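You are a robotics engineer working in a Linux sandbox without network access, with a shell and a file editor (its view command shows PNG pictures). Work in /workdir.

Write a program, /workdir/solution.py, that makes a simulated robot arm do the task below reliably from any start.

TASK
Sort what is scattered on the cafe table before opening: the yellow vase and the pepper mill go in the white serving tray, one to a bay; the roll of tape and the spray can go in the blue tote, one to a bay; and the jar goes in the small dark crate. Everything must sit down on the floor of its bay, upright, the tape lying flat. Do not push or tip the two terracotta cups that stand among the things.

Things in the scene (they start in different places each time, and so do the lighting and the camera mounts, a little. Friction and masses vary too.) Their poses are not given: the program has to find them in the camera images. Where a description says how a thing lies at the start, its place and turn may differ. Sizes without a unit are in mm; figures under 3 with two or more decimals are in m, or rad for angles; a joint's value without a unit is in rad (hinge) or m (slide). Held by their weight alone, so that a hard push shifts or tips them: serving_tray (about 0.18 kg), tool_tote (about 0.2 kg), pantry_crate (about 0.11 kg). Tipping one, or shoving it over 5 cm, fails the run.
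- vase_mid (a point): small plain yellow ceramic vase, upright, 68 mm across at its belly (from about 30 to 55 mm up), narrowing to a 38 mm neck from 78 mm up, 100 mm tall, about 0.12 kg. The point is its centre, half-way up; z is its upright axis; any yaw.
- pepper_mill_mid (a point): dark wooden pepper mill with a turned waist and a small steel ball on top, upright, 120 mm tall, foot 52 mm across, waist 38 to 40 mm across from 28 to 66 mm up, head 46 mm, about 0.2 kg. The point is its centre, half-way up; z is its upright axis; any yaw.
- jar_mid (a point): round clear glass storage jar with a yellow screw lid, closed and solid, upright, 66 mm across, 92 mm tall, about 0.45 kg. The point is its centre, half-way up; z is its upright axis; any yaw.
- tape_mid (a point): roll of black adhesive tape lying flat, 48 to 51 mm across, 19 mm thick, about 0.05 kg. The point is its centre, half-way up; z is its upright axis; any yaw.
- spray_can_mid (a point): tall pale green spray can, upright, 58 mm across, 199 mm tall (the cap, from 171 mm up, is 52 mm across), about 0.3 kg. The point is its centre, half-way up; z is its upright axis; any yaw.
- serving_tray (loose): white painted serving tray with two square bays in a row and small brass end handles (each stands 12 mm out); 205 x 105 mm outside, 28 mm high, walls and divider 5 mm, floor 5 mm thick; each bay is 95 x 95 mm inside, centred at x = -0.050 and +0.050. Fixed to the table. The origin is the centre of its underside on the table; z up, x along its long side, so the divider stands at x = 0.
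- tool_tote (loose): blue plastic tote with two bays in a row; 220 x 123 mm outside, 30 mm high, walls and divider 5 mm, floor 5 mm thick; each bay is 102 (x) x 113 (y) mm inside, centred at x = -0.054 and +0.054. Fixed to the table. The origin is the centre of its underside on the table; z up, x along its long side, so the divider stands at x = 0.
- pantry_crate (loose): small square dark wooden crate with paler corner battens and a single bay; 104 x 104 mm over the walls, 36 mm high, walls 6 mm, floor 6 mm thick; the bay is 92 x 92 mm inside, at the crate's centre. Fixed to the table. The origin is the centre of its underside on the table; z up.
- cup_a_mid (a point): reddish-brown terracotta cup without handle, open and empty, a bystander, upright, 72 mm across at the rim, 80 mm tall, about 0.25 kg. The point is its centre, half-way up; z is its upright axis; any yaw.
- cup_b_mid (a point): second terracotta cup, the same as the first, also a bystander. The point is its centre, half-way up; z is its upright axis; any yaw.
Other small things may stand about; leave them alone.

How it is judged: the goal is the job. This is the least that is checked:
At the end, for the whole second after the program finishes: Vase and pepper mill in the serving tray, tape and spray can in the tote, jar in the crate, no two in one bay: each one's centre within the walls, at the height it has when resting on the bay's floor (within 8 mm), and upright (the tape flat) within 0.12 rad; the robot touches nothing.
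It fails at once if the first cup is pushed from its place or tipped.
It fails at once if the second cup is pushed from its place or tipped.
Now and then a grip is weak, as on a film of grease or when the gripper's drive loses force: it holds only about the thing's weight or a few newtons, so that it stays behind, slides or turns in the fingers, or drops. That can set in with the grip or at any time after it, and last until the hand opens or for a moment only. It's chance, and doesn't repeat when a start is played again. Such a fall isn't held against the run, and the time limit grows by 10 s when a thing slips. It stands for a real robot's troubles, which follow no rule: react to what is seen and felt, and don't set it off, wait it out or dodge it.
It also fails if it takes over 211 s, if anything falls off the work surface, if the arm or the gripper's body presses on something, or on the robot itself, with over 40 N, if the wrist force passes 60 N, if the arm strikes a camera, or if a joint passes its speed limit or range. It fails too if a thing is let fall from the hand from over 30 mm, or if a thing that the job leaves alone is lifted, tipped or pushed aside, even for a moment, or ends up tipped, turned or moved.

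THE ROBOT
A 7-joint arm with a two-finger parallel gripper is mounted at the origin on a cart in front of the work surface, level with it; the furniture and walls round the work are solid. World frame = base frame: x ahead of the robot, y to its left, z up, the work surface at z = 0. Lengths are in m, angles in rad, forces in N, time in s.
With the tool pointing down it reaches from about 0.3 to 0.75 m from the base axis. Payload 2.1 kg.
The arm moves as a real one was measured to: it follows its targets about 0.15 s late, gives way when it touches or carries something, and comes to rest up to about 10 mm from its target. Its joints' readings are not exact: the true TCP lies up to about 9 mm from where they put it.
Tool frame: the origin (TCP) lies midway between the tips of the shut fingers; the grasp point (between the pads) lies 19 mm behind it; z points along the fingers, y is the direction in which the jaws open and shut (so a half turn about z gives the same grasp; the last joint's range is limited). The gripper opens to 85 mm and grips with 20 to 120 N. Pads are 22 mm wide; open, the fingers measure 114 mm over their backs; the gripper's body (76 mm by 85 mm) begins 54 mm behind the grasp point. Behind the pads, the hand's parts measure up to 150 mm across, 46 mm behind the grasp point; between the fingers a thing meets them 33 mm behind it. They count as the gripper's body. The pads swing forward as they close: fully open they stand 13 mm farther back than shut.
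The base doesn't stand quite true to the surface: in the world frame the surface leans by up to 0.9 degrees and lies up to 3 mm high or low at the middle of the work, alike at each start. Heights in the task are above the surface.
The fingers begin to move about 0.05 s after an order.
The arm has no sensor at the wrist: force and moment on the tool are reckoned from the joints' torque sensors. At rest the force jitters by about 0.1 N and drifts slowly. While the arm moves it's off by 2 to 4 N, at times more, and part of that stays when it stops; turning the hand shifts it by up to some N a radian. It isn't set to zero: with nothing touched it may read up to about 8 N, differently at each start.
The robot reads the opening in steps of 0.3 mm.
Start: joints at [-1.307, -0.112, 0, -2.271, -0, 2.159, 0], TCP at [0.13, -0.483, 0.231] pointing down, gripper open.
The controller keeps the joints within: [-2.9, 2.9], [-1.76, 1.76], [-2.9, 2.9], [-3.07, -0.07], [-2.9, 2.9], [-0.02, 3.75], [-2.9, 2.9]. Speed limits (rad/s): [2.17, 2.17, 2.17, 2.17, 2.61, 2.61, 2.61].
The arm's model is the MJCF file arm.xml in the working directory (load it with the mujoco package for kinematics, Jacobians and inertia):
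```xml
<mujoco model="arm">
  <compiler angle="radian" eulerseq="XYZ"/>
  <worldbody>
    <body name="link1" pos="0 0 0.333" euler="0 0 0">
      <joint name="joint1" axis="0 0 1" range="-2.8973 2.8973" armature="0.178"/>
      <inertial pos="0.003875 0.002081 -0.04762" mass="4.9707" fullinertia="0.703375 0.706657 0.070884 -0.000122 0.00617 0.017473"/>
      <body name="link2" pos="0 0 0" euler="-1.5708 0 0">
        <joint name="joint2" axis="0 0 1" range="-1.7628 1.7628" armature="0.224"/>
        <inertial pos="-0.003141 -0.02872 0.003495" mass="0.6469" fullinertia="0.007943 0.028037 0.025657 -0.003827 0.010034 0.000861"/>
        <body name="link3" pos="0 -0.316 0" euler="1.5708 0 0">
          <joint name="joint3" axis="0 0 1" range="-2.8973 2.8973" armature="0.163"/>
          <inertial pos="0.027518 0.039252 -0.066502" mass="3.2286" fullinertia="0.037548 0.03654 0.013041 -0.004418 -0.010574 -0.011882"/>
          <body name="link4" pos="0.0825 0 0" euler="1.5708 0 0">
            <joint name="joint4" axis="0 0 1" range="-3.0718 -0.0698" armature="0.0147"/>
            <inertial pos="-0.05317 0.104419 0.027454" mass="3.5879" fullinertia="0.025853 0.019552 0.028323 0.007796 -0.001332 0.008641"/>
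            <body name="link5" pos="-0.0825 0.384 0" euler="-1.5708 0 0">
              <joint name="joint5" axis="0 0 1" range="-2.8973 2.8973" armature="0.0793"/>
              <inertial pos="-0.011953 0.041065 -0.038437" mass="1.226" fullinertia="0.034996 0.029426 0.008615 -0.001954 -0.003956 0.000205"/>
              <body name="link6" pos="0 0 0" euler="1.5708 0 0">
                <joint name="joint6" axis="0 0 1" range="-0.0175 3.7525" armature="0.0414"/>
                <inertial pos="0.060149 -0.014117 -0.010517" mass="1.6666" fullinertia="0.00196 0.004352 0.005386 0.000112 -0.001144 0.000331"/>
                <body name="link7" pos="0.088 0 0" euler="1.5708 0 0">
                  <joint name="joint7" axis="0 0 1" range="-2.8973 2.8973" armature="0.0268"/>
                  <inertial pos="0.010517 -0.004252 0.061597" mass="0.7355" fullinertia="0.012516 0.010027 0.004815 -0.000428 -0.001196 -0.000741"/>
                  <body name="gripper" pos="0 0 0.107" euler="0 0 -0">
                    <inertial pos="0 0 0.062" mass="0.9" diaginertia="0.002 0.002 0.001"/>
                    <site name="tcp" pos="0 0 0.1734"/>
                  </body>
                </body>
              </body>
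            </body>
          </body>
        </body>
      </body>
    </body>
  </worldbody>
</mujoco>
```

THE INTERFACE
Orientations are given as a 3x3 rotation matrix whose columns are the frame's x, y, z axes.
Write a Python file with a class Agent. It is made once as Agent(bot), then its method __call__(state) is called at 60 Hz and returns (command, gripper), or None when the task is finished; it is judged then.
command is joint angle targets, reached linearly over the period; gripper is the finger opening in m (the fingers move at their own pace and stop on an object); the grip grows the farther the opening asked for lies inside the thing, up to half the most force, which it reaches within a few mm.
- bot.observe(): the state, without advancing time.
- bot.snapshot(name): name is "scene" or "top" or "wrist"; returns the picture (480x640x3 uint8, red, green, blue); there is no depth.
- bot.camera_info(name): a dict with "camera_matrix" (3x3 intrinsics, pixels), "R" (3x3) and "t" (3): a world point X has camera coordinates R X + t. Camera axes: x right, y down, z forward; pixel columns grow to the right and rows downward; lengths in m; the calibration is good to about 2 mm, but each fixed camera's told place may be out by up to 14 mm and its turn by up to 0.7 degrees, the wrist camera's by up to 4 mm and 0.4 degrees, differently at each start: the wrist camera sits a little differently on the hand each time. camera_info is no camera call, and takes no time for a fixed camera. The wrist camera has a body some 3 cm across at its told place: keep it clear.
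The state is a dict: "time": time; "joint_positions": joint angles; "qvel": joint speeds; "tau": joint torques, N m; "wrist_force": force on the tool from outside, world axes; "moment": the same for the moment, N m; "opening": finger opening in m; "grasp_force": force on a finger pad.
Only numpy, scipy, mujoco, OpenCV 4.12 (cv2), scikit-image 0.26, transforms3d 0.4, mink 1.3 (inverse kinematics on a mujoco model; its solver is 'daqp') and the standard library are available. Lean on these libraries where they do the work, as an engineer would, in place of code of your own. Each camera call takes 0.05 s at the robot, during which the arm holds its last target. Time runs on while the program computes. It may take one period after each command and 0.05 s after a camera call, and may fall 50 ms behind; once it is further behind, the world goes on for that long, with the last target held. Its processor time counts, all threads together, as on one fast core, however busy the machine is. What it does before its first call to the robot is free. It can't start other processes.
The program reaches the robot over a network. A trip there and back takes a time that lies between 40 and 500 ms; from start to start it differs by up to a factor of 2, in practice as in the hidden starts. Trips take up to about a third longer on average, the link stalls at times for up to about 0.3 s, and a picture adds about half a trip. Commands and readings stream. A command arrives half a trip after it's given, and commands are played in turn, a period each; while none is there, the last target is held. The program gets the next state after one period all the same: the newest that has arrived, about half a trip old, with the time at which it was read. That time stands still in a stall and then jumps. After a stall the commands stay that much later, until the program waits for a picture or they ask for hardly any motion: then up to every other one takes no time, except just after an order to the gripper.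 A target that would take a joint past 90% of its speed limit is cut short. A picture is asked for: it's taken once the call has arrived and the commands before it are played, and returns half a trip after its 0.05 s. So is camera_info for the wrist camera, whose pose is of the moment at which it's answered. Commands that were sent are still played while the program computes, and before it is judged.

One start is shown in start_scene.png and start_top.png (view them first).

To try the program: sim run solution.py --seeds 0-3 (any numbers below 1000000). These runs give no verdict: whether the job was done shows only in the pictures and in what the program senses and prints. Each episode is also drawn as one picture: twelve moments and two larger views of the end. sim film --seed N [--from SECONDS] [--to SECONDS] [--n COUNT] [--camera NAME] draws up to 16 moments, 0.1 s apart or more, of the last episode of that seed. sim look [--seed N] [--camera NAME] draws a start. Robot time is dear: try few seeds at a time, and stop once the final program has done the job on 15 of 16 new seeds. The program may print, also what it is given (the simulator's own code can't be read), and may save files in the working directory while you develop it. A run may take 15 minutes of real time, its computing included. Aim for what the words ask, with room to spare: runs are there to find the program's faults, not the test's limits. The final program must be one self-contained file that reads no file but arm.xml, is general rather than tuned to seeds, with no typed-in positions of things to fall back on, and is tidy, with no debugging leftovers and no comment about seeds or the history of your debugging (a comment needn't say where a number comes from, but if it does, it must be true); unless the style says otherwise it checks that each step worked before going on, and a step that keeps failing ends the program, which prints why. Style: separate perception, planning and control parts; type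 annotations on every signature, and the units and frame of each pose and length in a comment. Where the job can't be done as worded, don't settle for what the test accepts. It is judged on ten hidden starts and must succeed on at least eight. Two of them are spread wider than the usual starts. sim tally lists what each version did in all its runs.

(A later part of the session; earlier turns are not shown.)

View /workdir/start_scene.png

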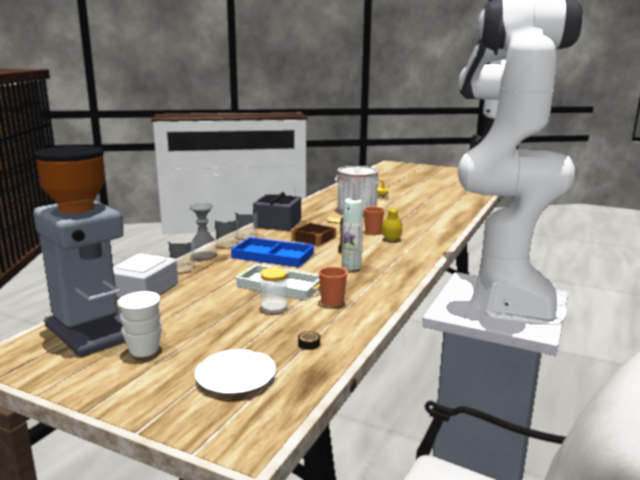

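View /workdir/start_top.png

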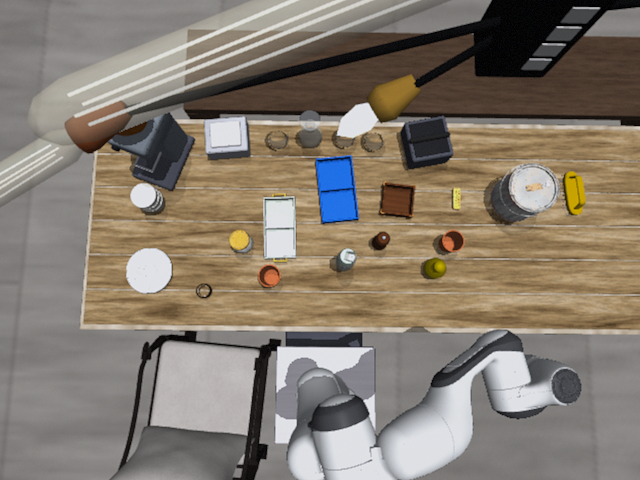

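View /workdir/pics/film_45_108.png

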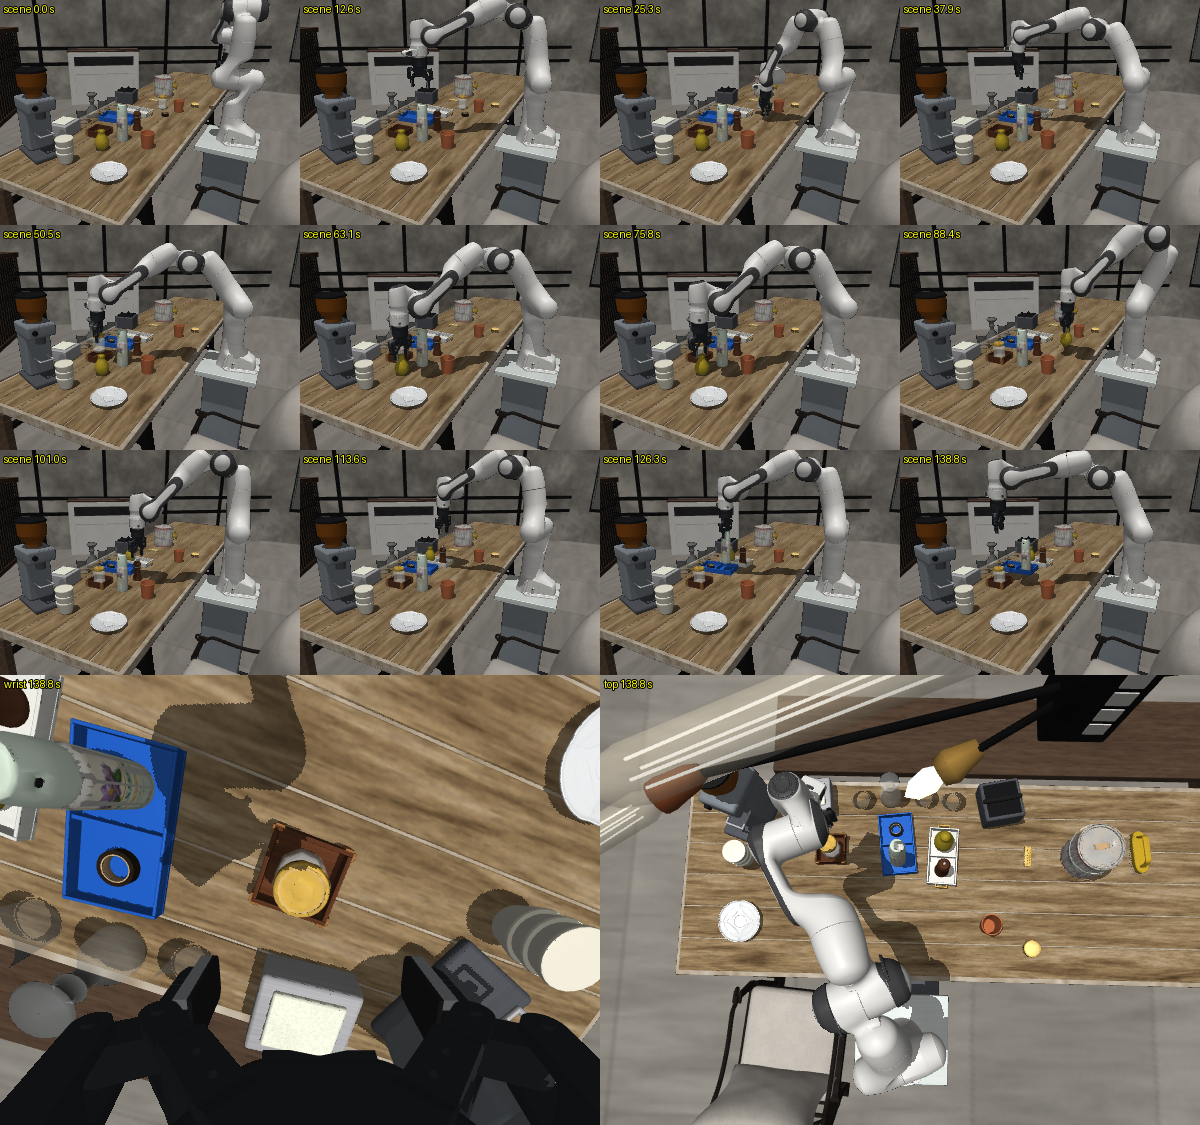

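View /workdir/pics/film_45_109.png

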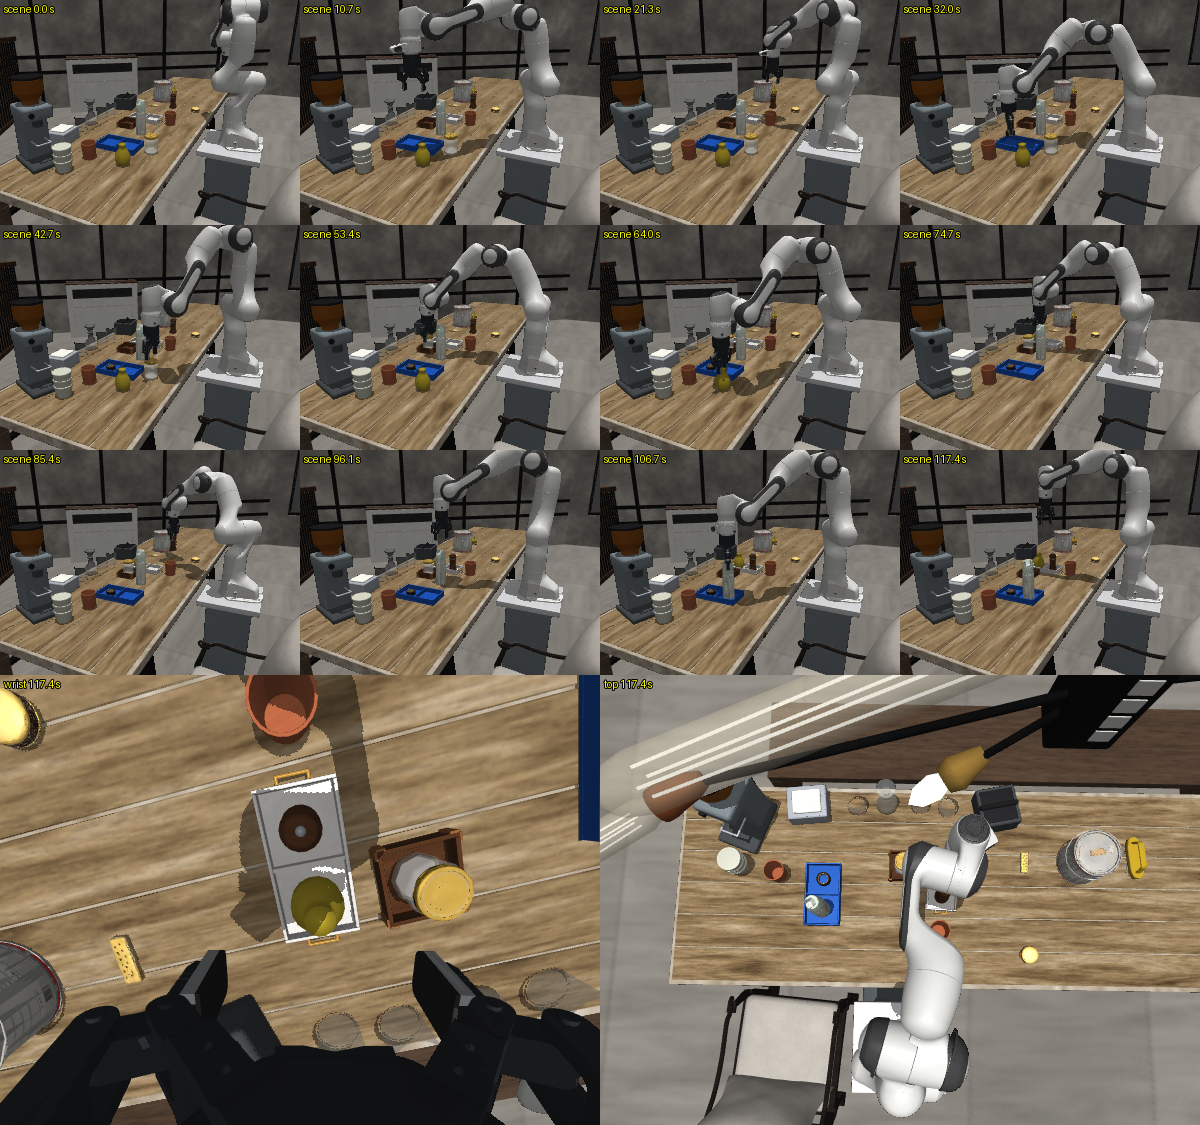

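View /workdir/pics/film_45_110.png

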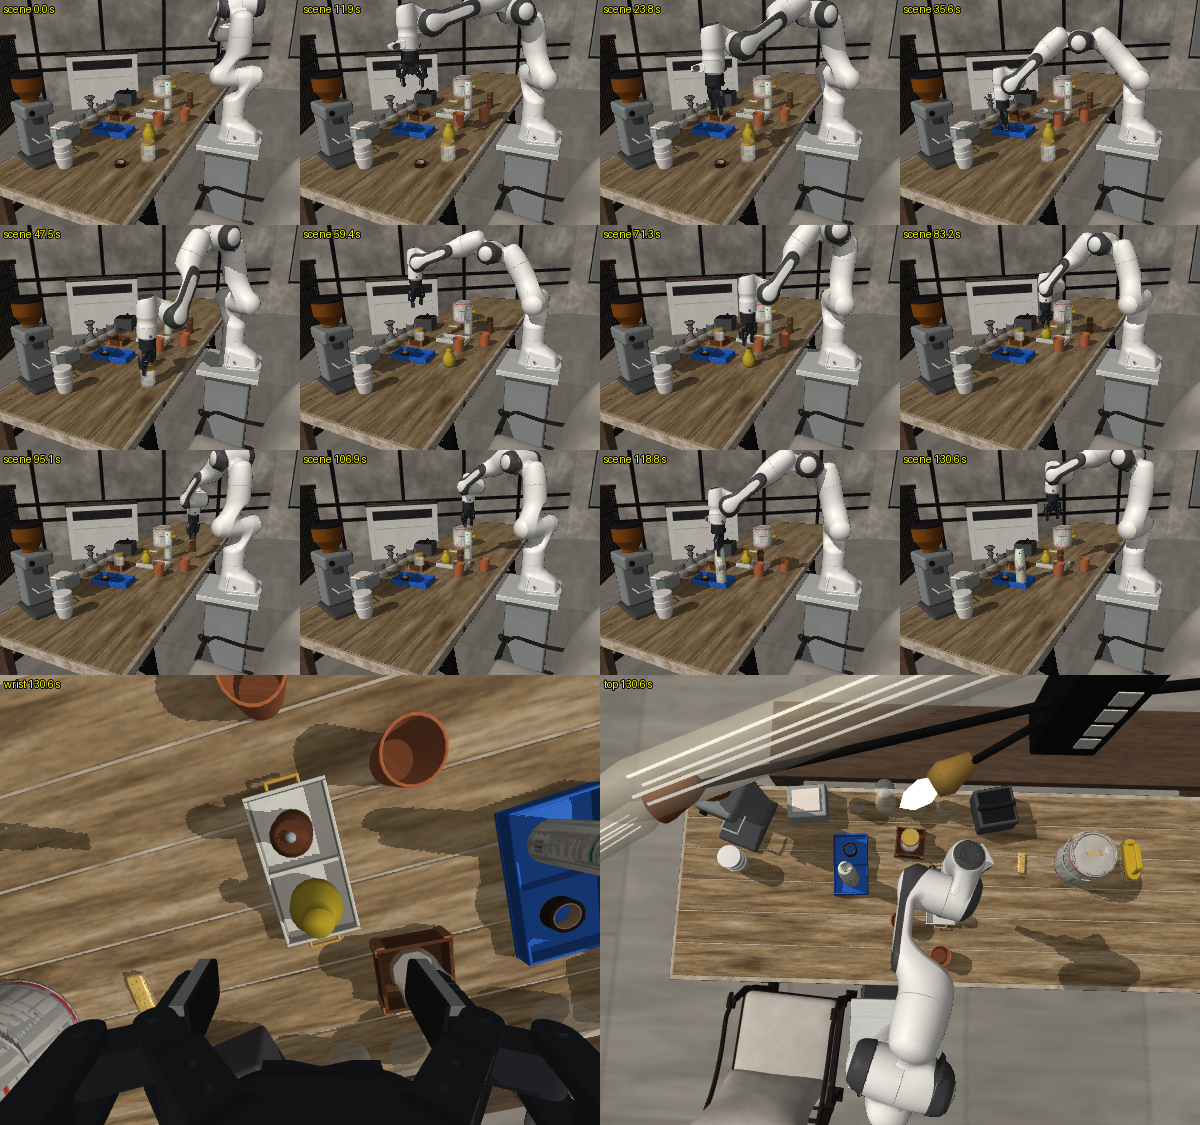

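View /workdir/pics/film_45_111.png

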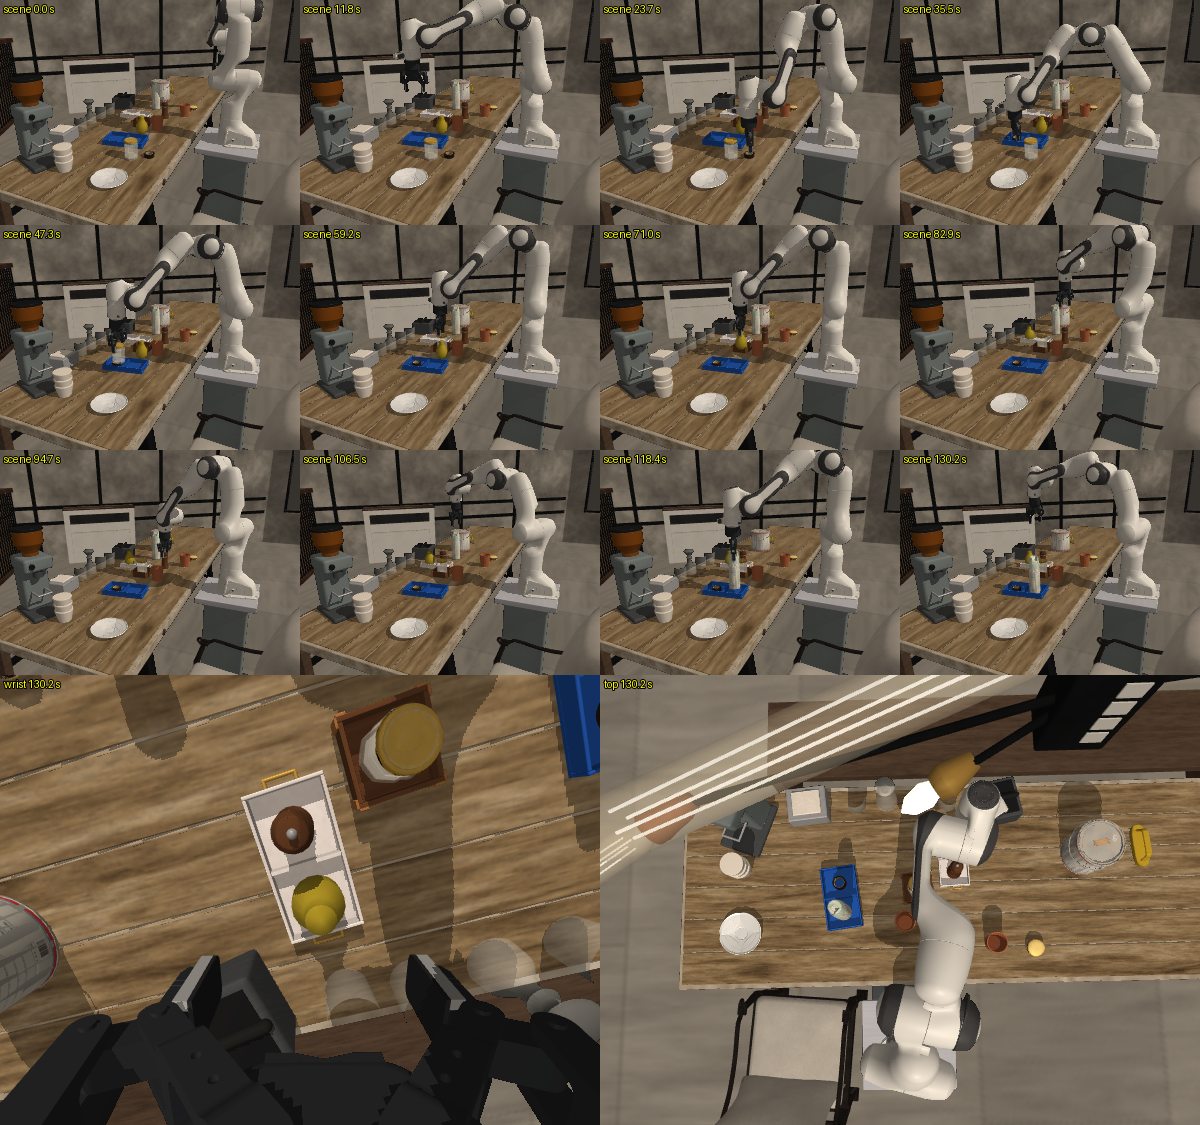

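```bash
cd /workdir; sim run solution.py --seeds 112-115 2>&1 | tee dev/val_112.txt | cut -c1-200
```

```text
seed 112: ran (127.88 s, 2.74 s of it while the program computed)
  peaks (forces smoothed over 0.04 s; joint_speed as a share of its limit): {'wrist_N': 11.15, 'joint_speed': 0.66}
  printed:
      41.4 s  the tape stands in the tote
      60.9 s  the jar stands in the crate
      81.1 s  the vase stands in the tray
     102.8 s  the pepper mill stands in the tray
     119.7 s  the spray can stands in the tote
     125.7 s  done: all five things stand in their bays
seed 113: ran (117.52 s, 2.69 s of it while the program computed)
  peaks (forces smoothed over 0.04 s; joint_speed as a share of its limit): {'wrist_N': 11.06, 'joint_speed': 0.65}
  printed:
      37.1 s  the tape stands in the tote
      55.6 s  the jar stands in the crate
      73.0 s  the vase stands in the tray
      90.1 s  the pepper mill stands in the tray
     109.6 s  the spray can stands in the tote
     115.4 s  done: all five things stand in their bays
seed 114: ran (122.94 s, 2.66 s of it while the program computed)
  peaks (forces smoothed over 0.04 s; joint_speed as a share of its limit): {'wrist_N': 9.88, 'joint_speed': 0.65}
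  printed:
      38.0 s  the tape stands in the tote
      57.5 s  the jar stands in the crate
      77.2 s  the vase stands in the tray
      95.4 s  the pepper mill stands in the tray
     114.8 s  the spray can stands in the tote
     120.7 s  done: all five things stand in their bays
seed 115: ran (117.17 s, 2.89 s of it while the program computed)
  peaks (forces smoothed over 0.04 s; joint_speed as a share of its limit): {'wrist_N': 12.28, 'joint_speed': 0.65}
  printed:
      37.7 s  the tape stands in the tote
      54.3 s  the jar stands in the crate
      70.9 s  the vase stands in the tray
      91.3 s  the pepper mill stands in the tray
     109.0 s  the spray can stands in the tote
     115.0 s  done: all five things stand in their bays
seed 112 drawn, picture: /workdir/pics/film_49_112.png
seed 113 drawn, picture: /workdir/pics/film_49_113.png
seed 114 drawn, picture: /workdir/pics/film_49_114.png
seed 115 drawn, picture: /workdir/pics/film_49_115.png
4 run
```

View /workdir/pics/film_49_112.png

View /workdir/pics/film_49_113.png

View /workdir/pics/film_49_114.png

View /workdir/pics/film_49_115.png

```bash
cd /workdir; sim tally; md5sum solution.py; grep -n -i "seed\|dbg\|debug\|open(\|pickle" solution.py; wc -l solution.py
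```

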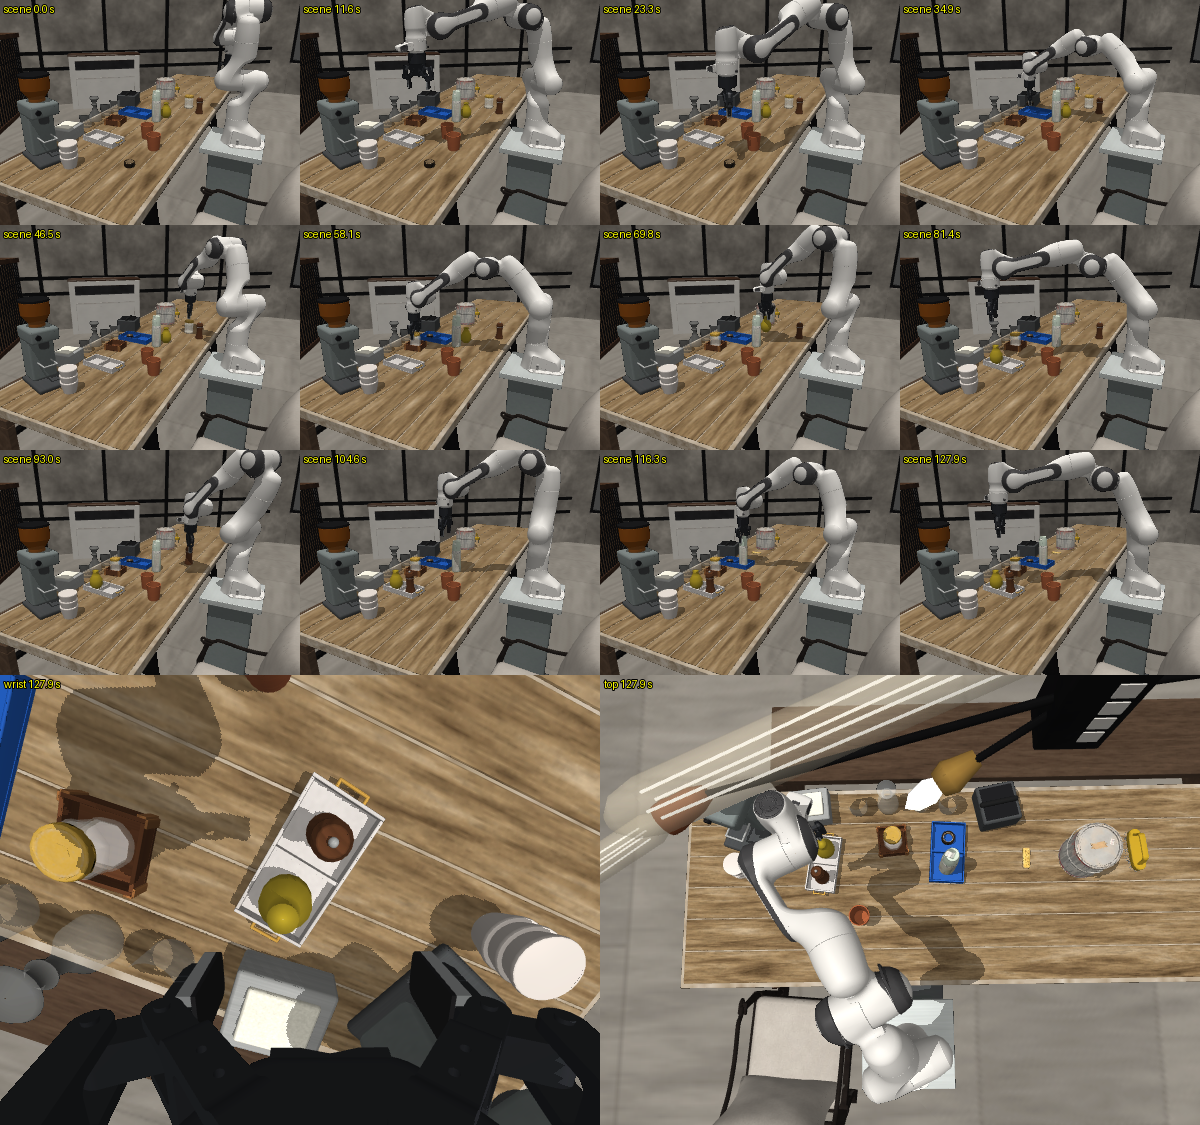

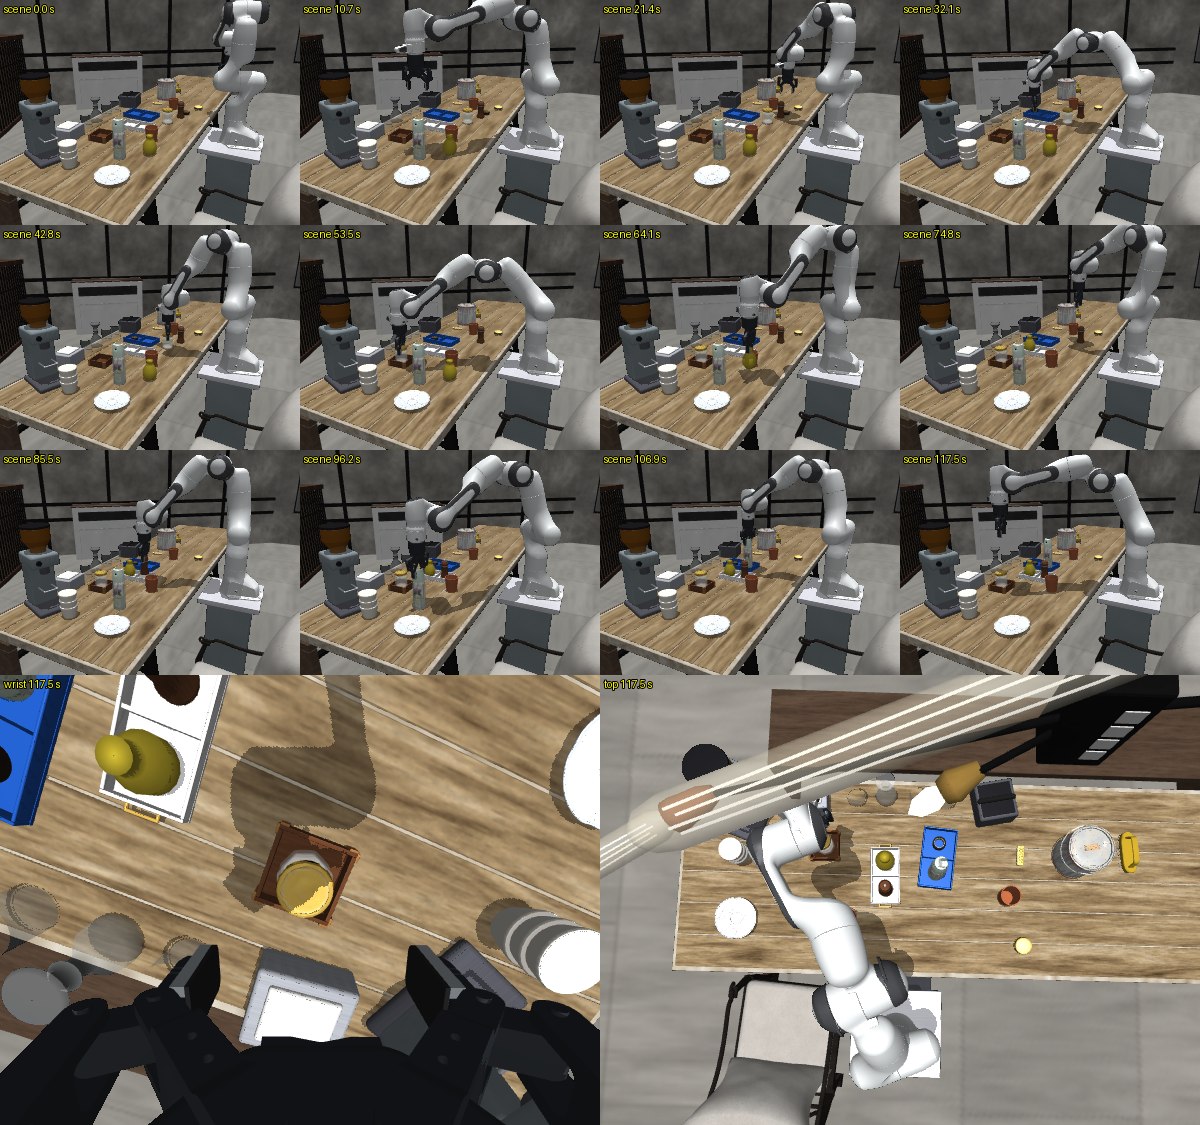

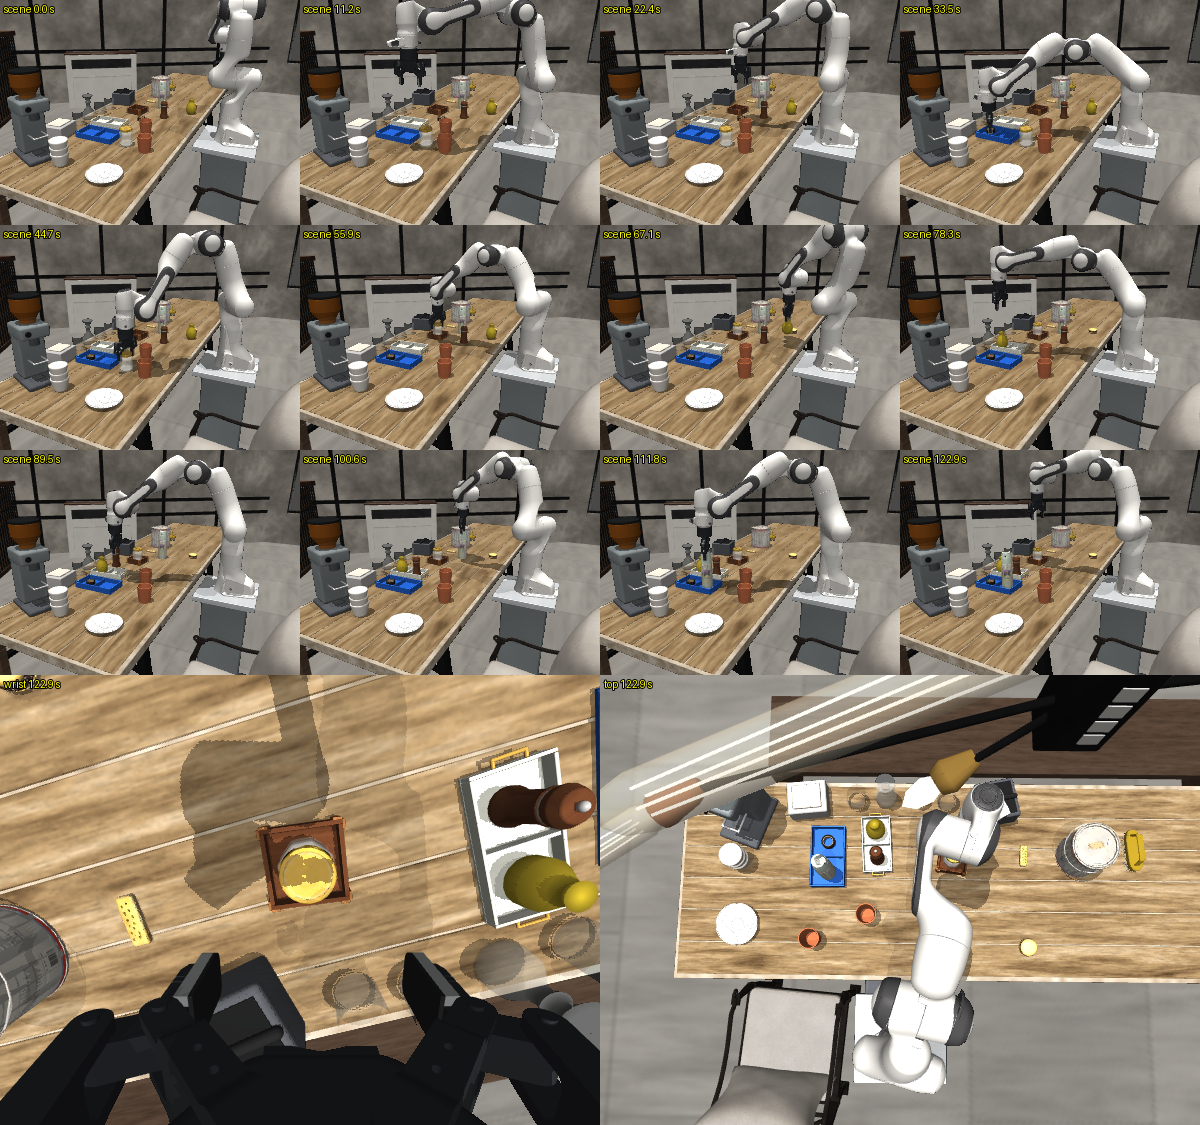

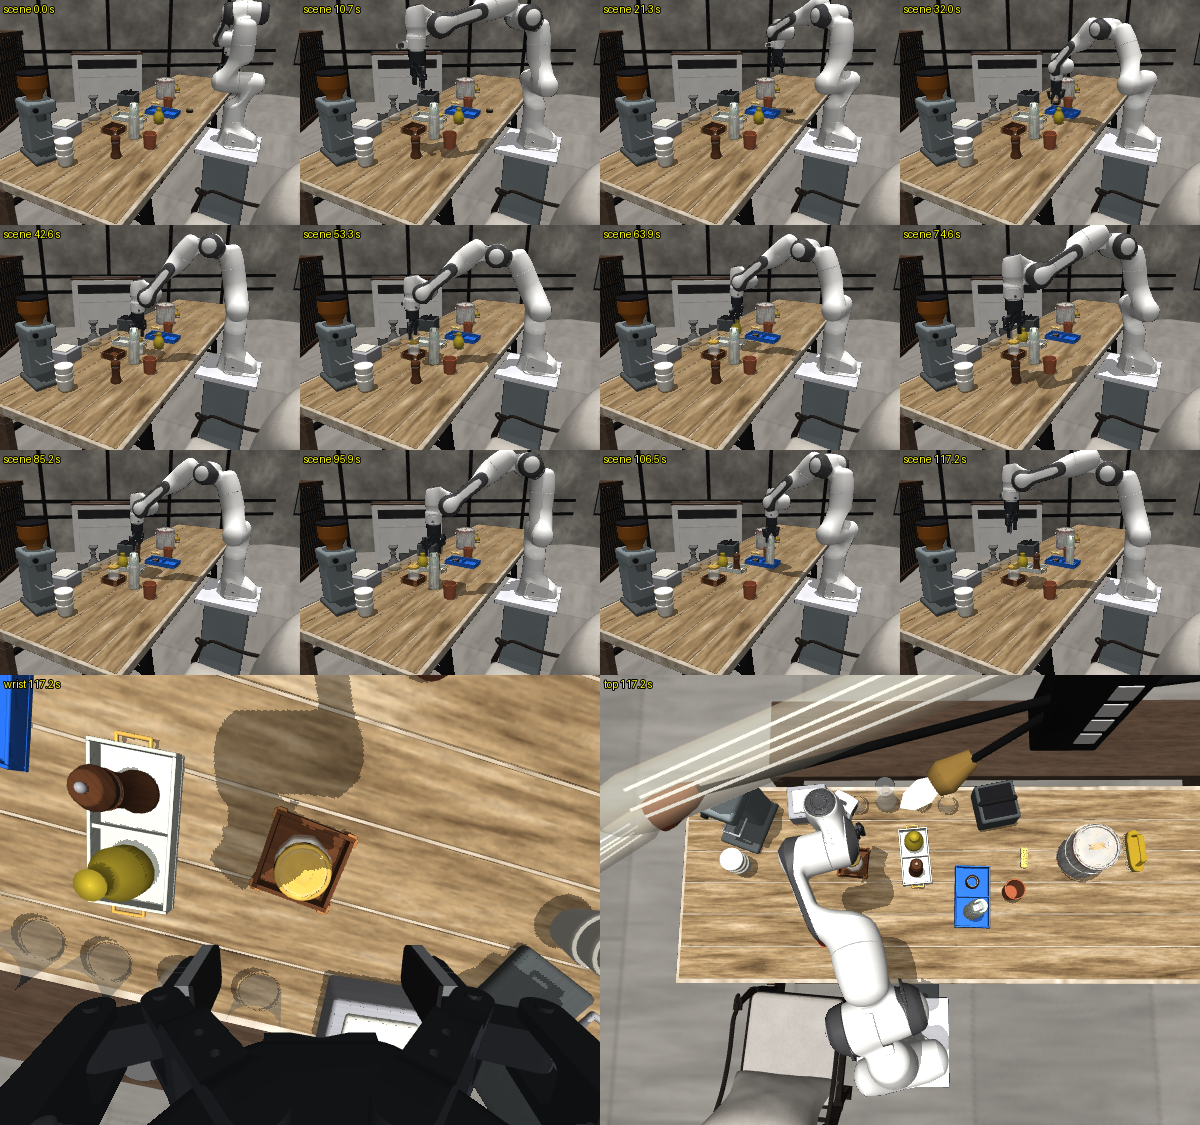

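```text
versions 1-3: 9 runs
version 4, dev/logged.py: 4 runs, on seeds 3-6; peak wrist force 18 N, highest fall 38 mm, largest shift of a thing to be left alone 0 mm
version 5, dev/topple_a.py: 2 runs, on seeds 7-8; peak wrist force 6 N, highest fall 0 mm, largest shift of a thing to be left alone 0 mm
version 6, dev/topple_b.py: 2 runs, on seeds 9-10; peak wrist force 8 N, highest fall 4 mm, largest shift of a thing to be left alone 0 mm
version 7, dev/topple_a.py: 2 runs, on seeds 7-8; peak wrist force 8 N, highest fall 46 mm, largest shift of a thing to be left alone 0 mm
version 8, dev/topple_b.py: 2 runs, on seeds 10-11; peak wrist force 17 N, highest fall 3 mm, largest shift of a thing to be left alone 0 mm
version 9, dev/logged.py: 4 runs, on seeds 12-15; peak wrist force 13 N, highest fall 0 mm, largest shift of a thing to be left alone 0 mm
version 10, dev/lean_a.py: 2 runs, on seeds 16-17; peak wrist force 8 N, highest fall 6 mm, largest shift of a thing to be left alone 0 mm
version 11, dev/lean_b.py: 2 runs, on seeds 18-19; peak wrist force 8 N, highest fall 4 mm, largest shift of a thing to be left alone 0 mm
version 12, dev/topple_b.py: 2 runs, on seeds 20-21; peak wrist force 11 N, highest fall 8 mm, largest shift of a thing to be left alone 0 mm
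version 13, dev/lean_a.py: 1 runs, on seeds 17; peak wrist force 9 N, highest fall 1 mm, largest shift of a thing to be left alone 0 mm
version 14, dev/detour.py: 1 runs, on seeds 22; peak wrist force 13 N, highest fall 38 mm, largest shift of a thing to be left alone 0 mm
version 15, solution.py as it stands: 16 runs, on seeds 100-115; peak wrist force 13 N, highest fall 0 mm, largest shift of a thing to be left alone 0 mm
efe041c86ed10858ba60dfe68353c8e1  solution.py
140:    def solve(self, goal: Array, seed: Array) -> Array | None:
141:        """Joints (rad) near `seed` that give tool pose `goal`; None if there are none within the limits."""
142:        joints = seed.copy()
1530 solution.py
```

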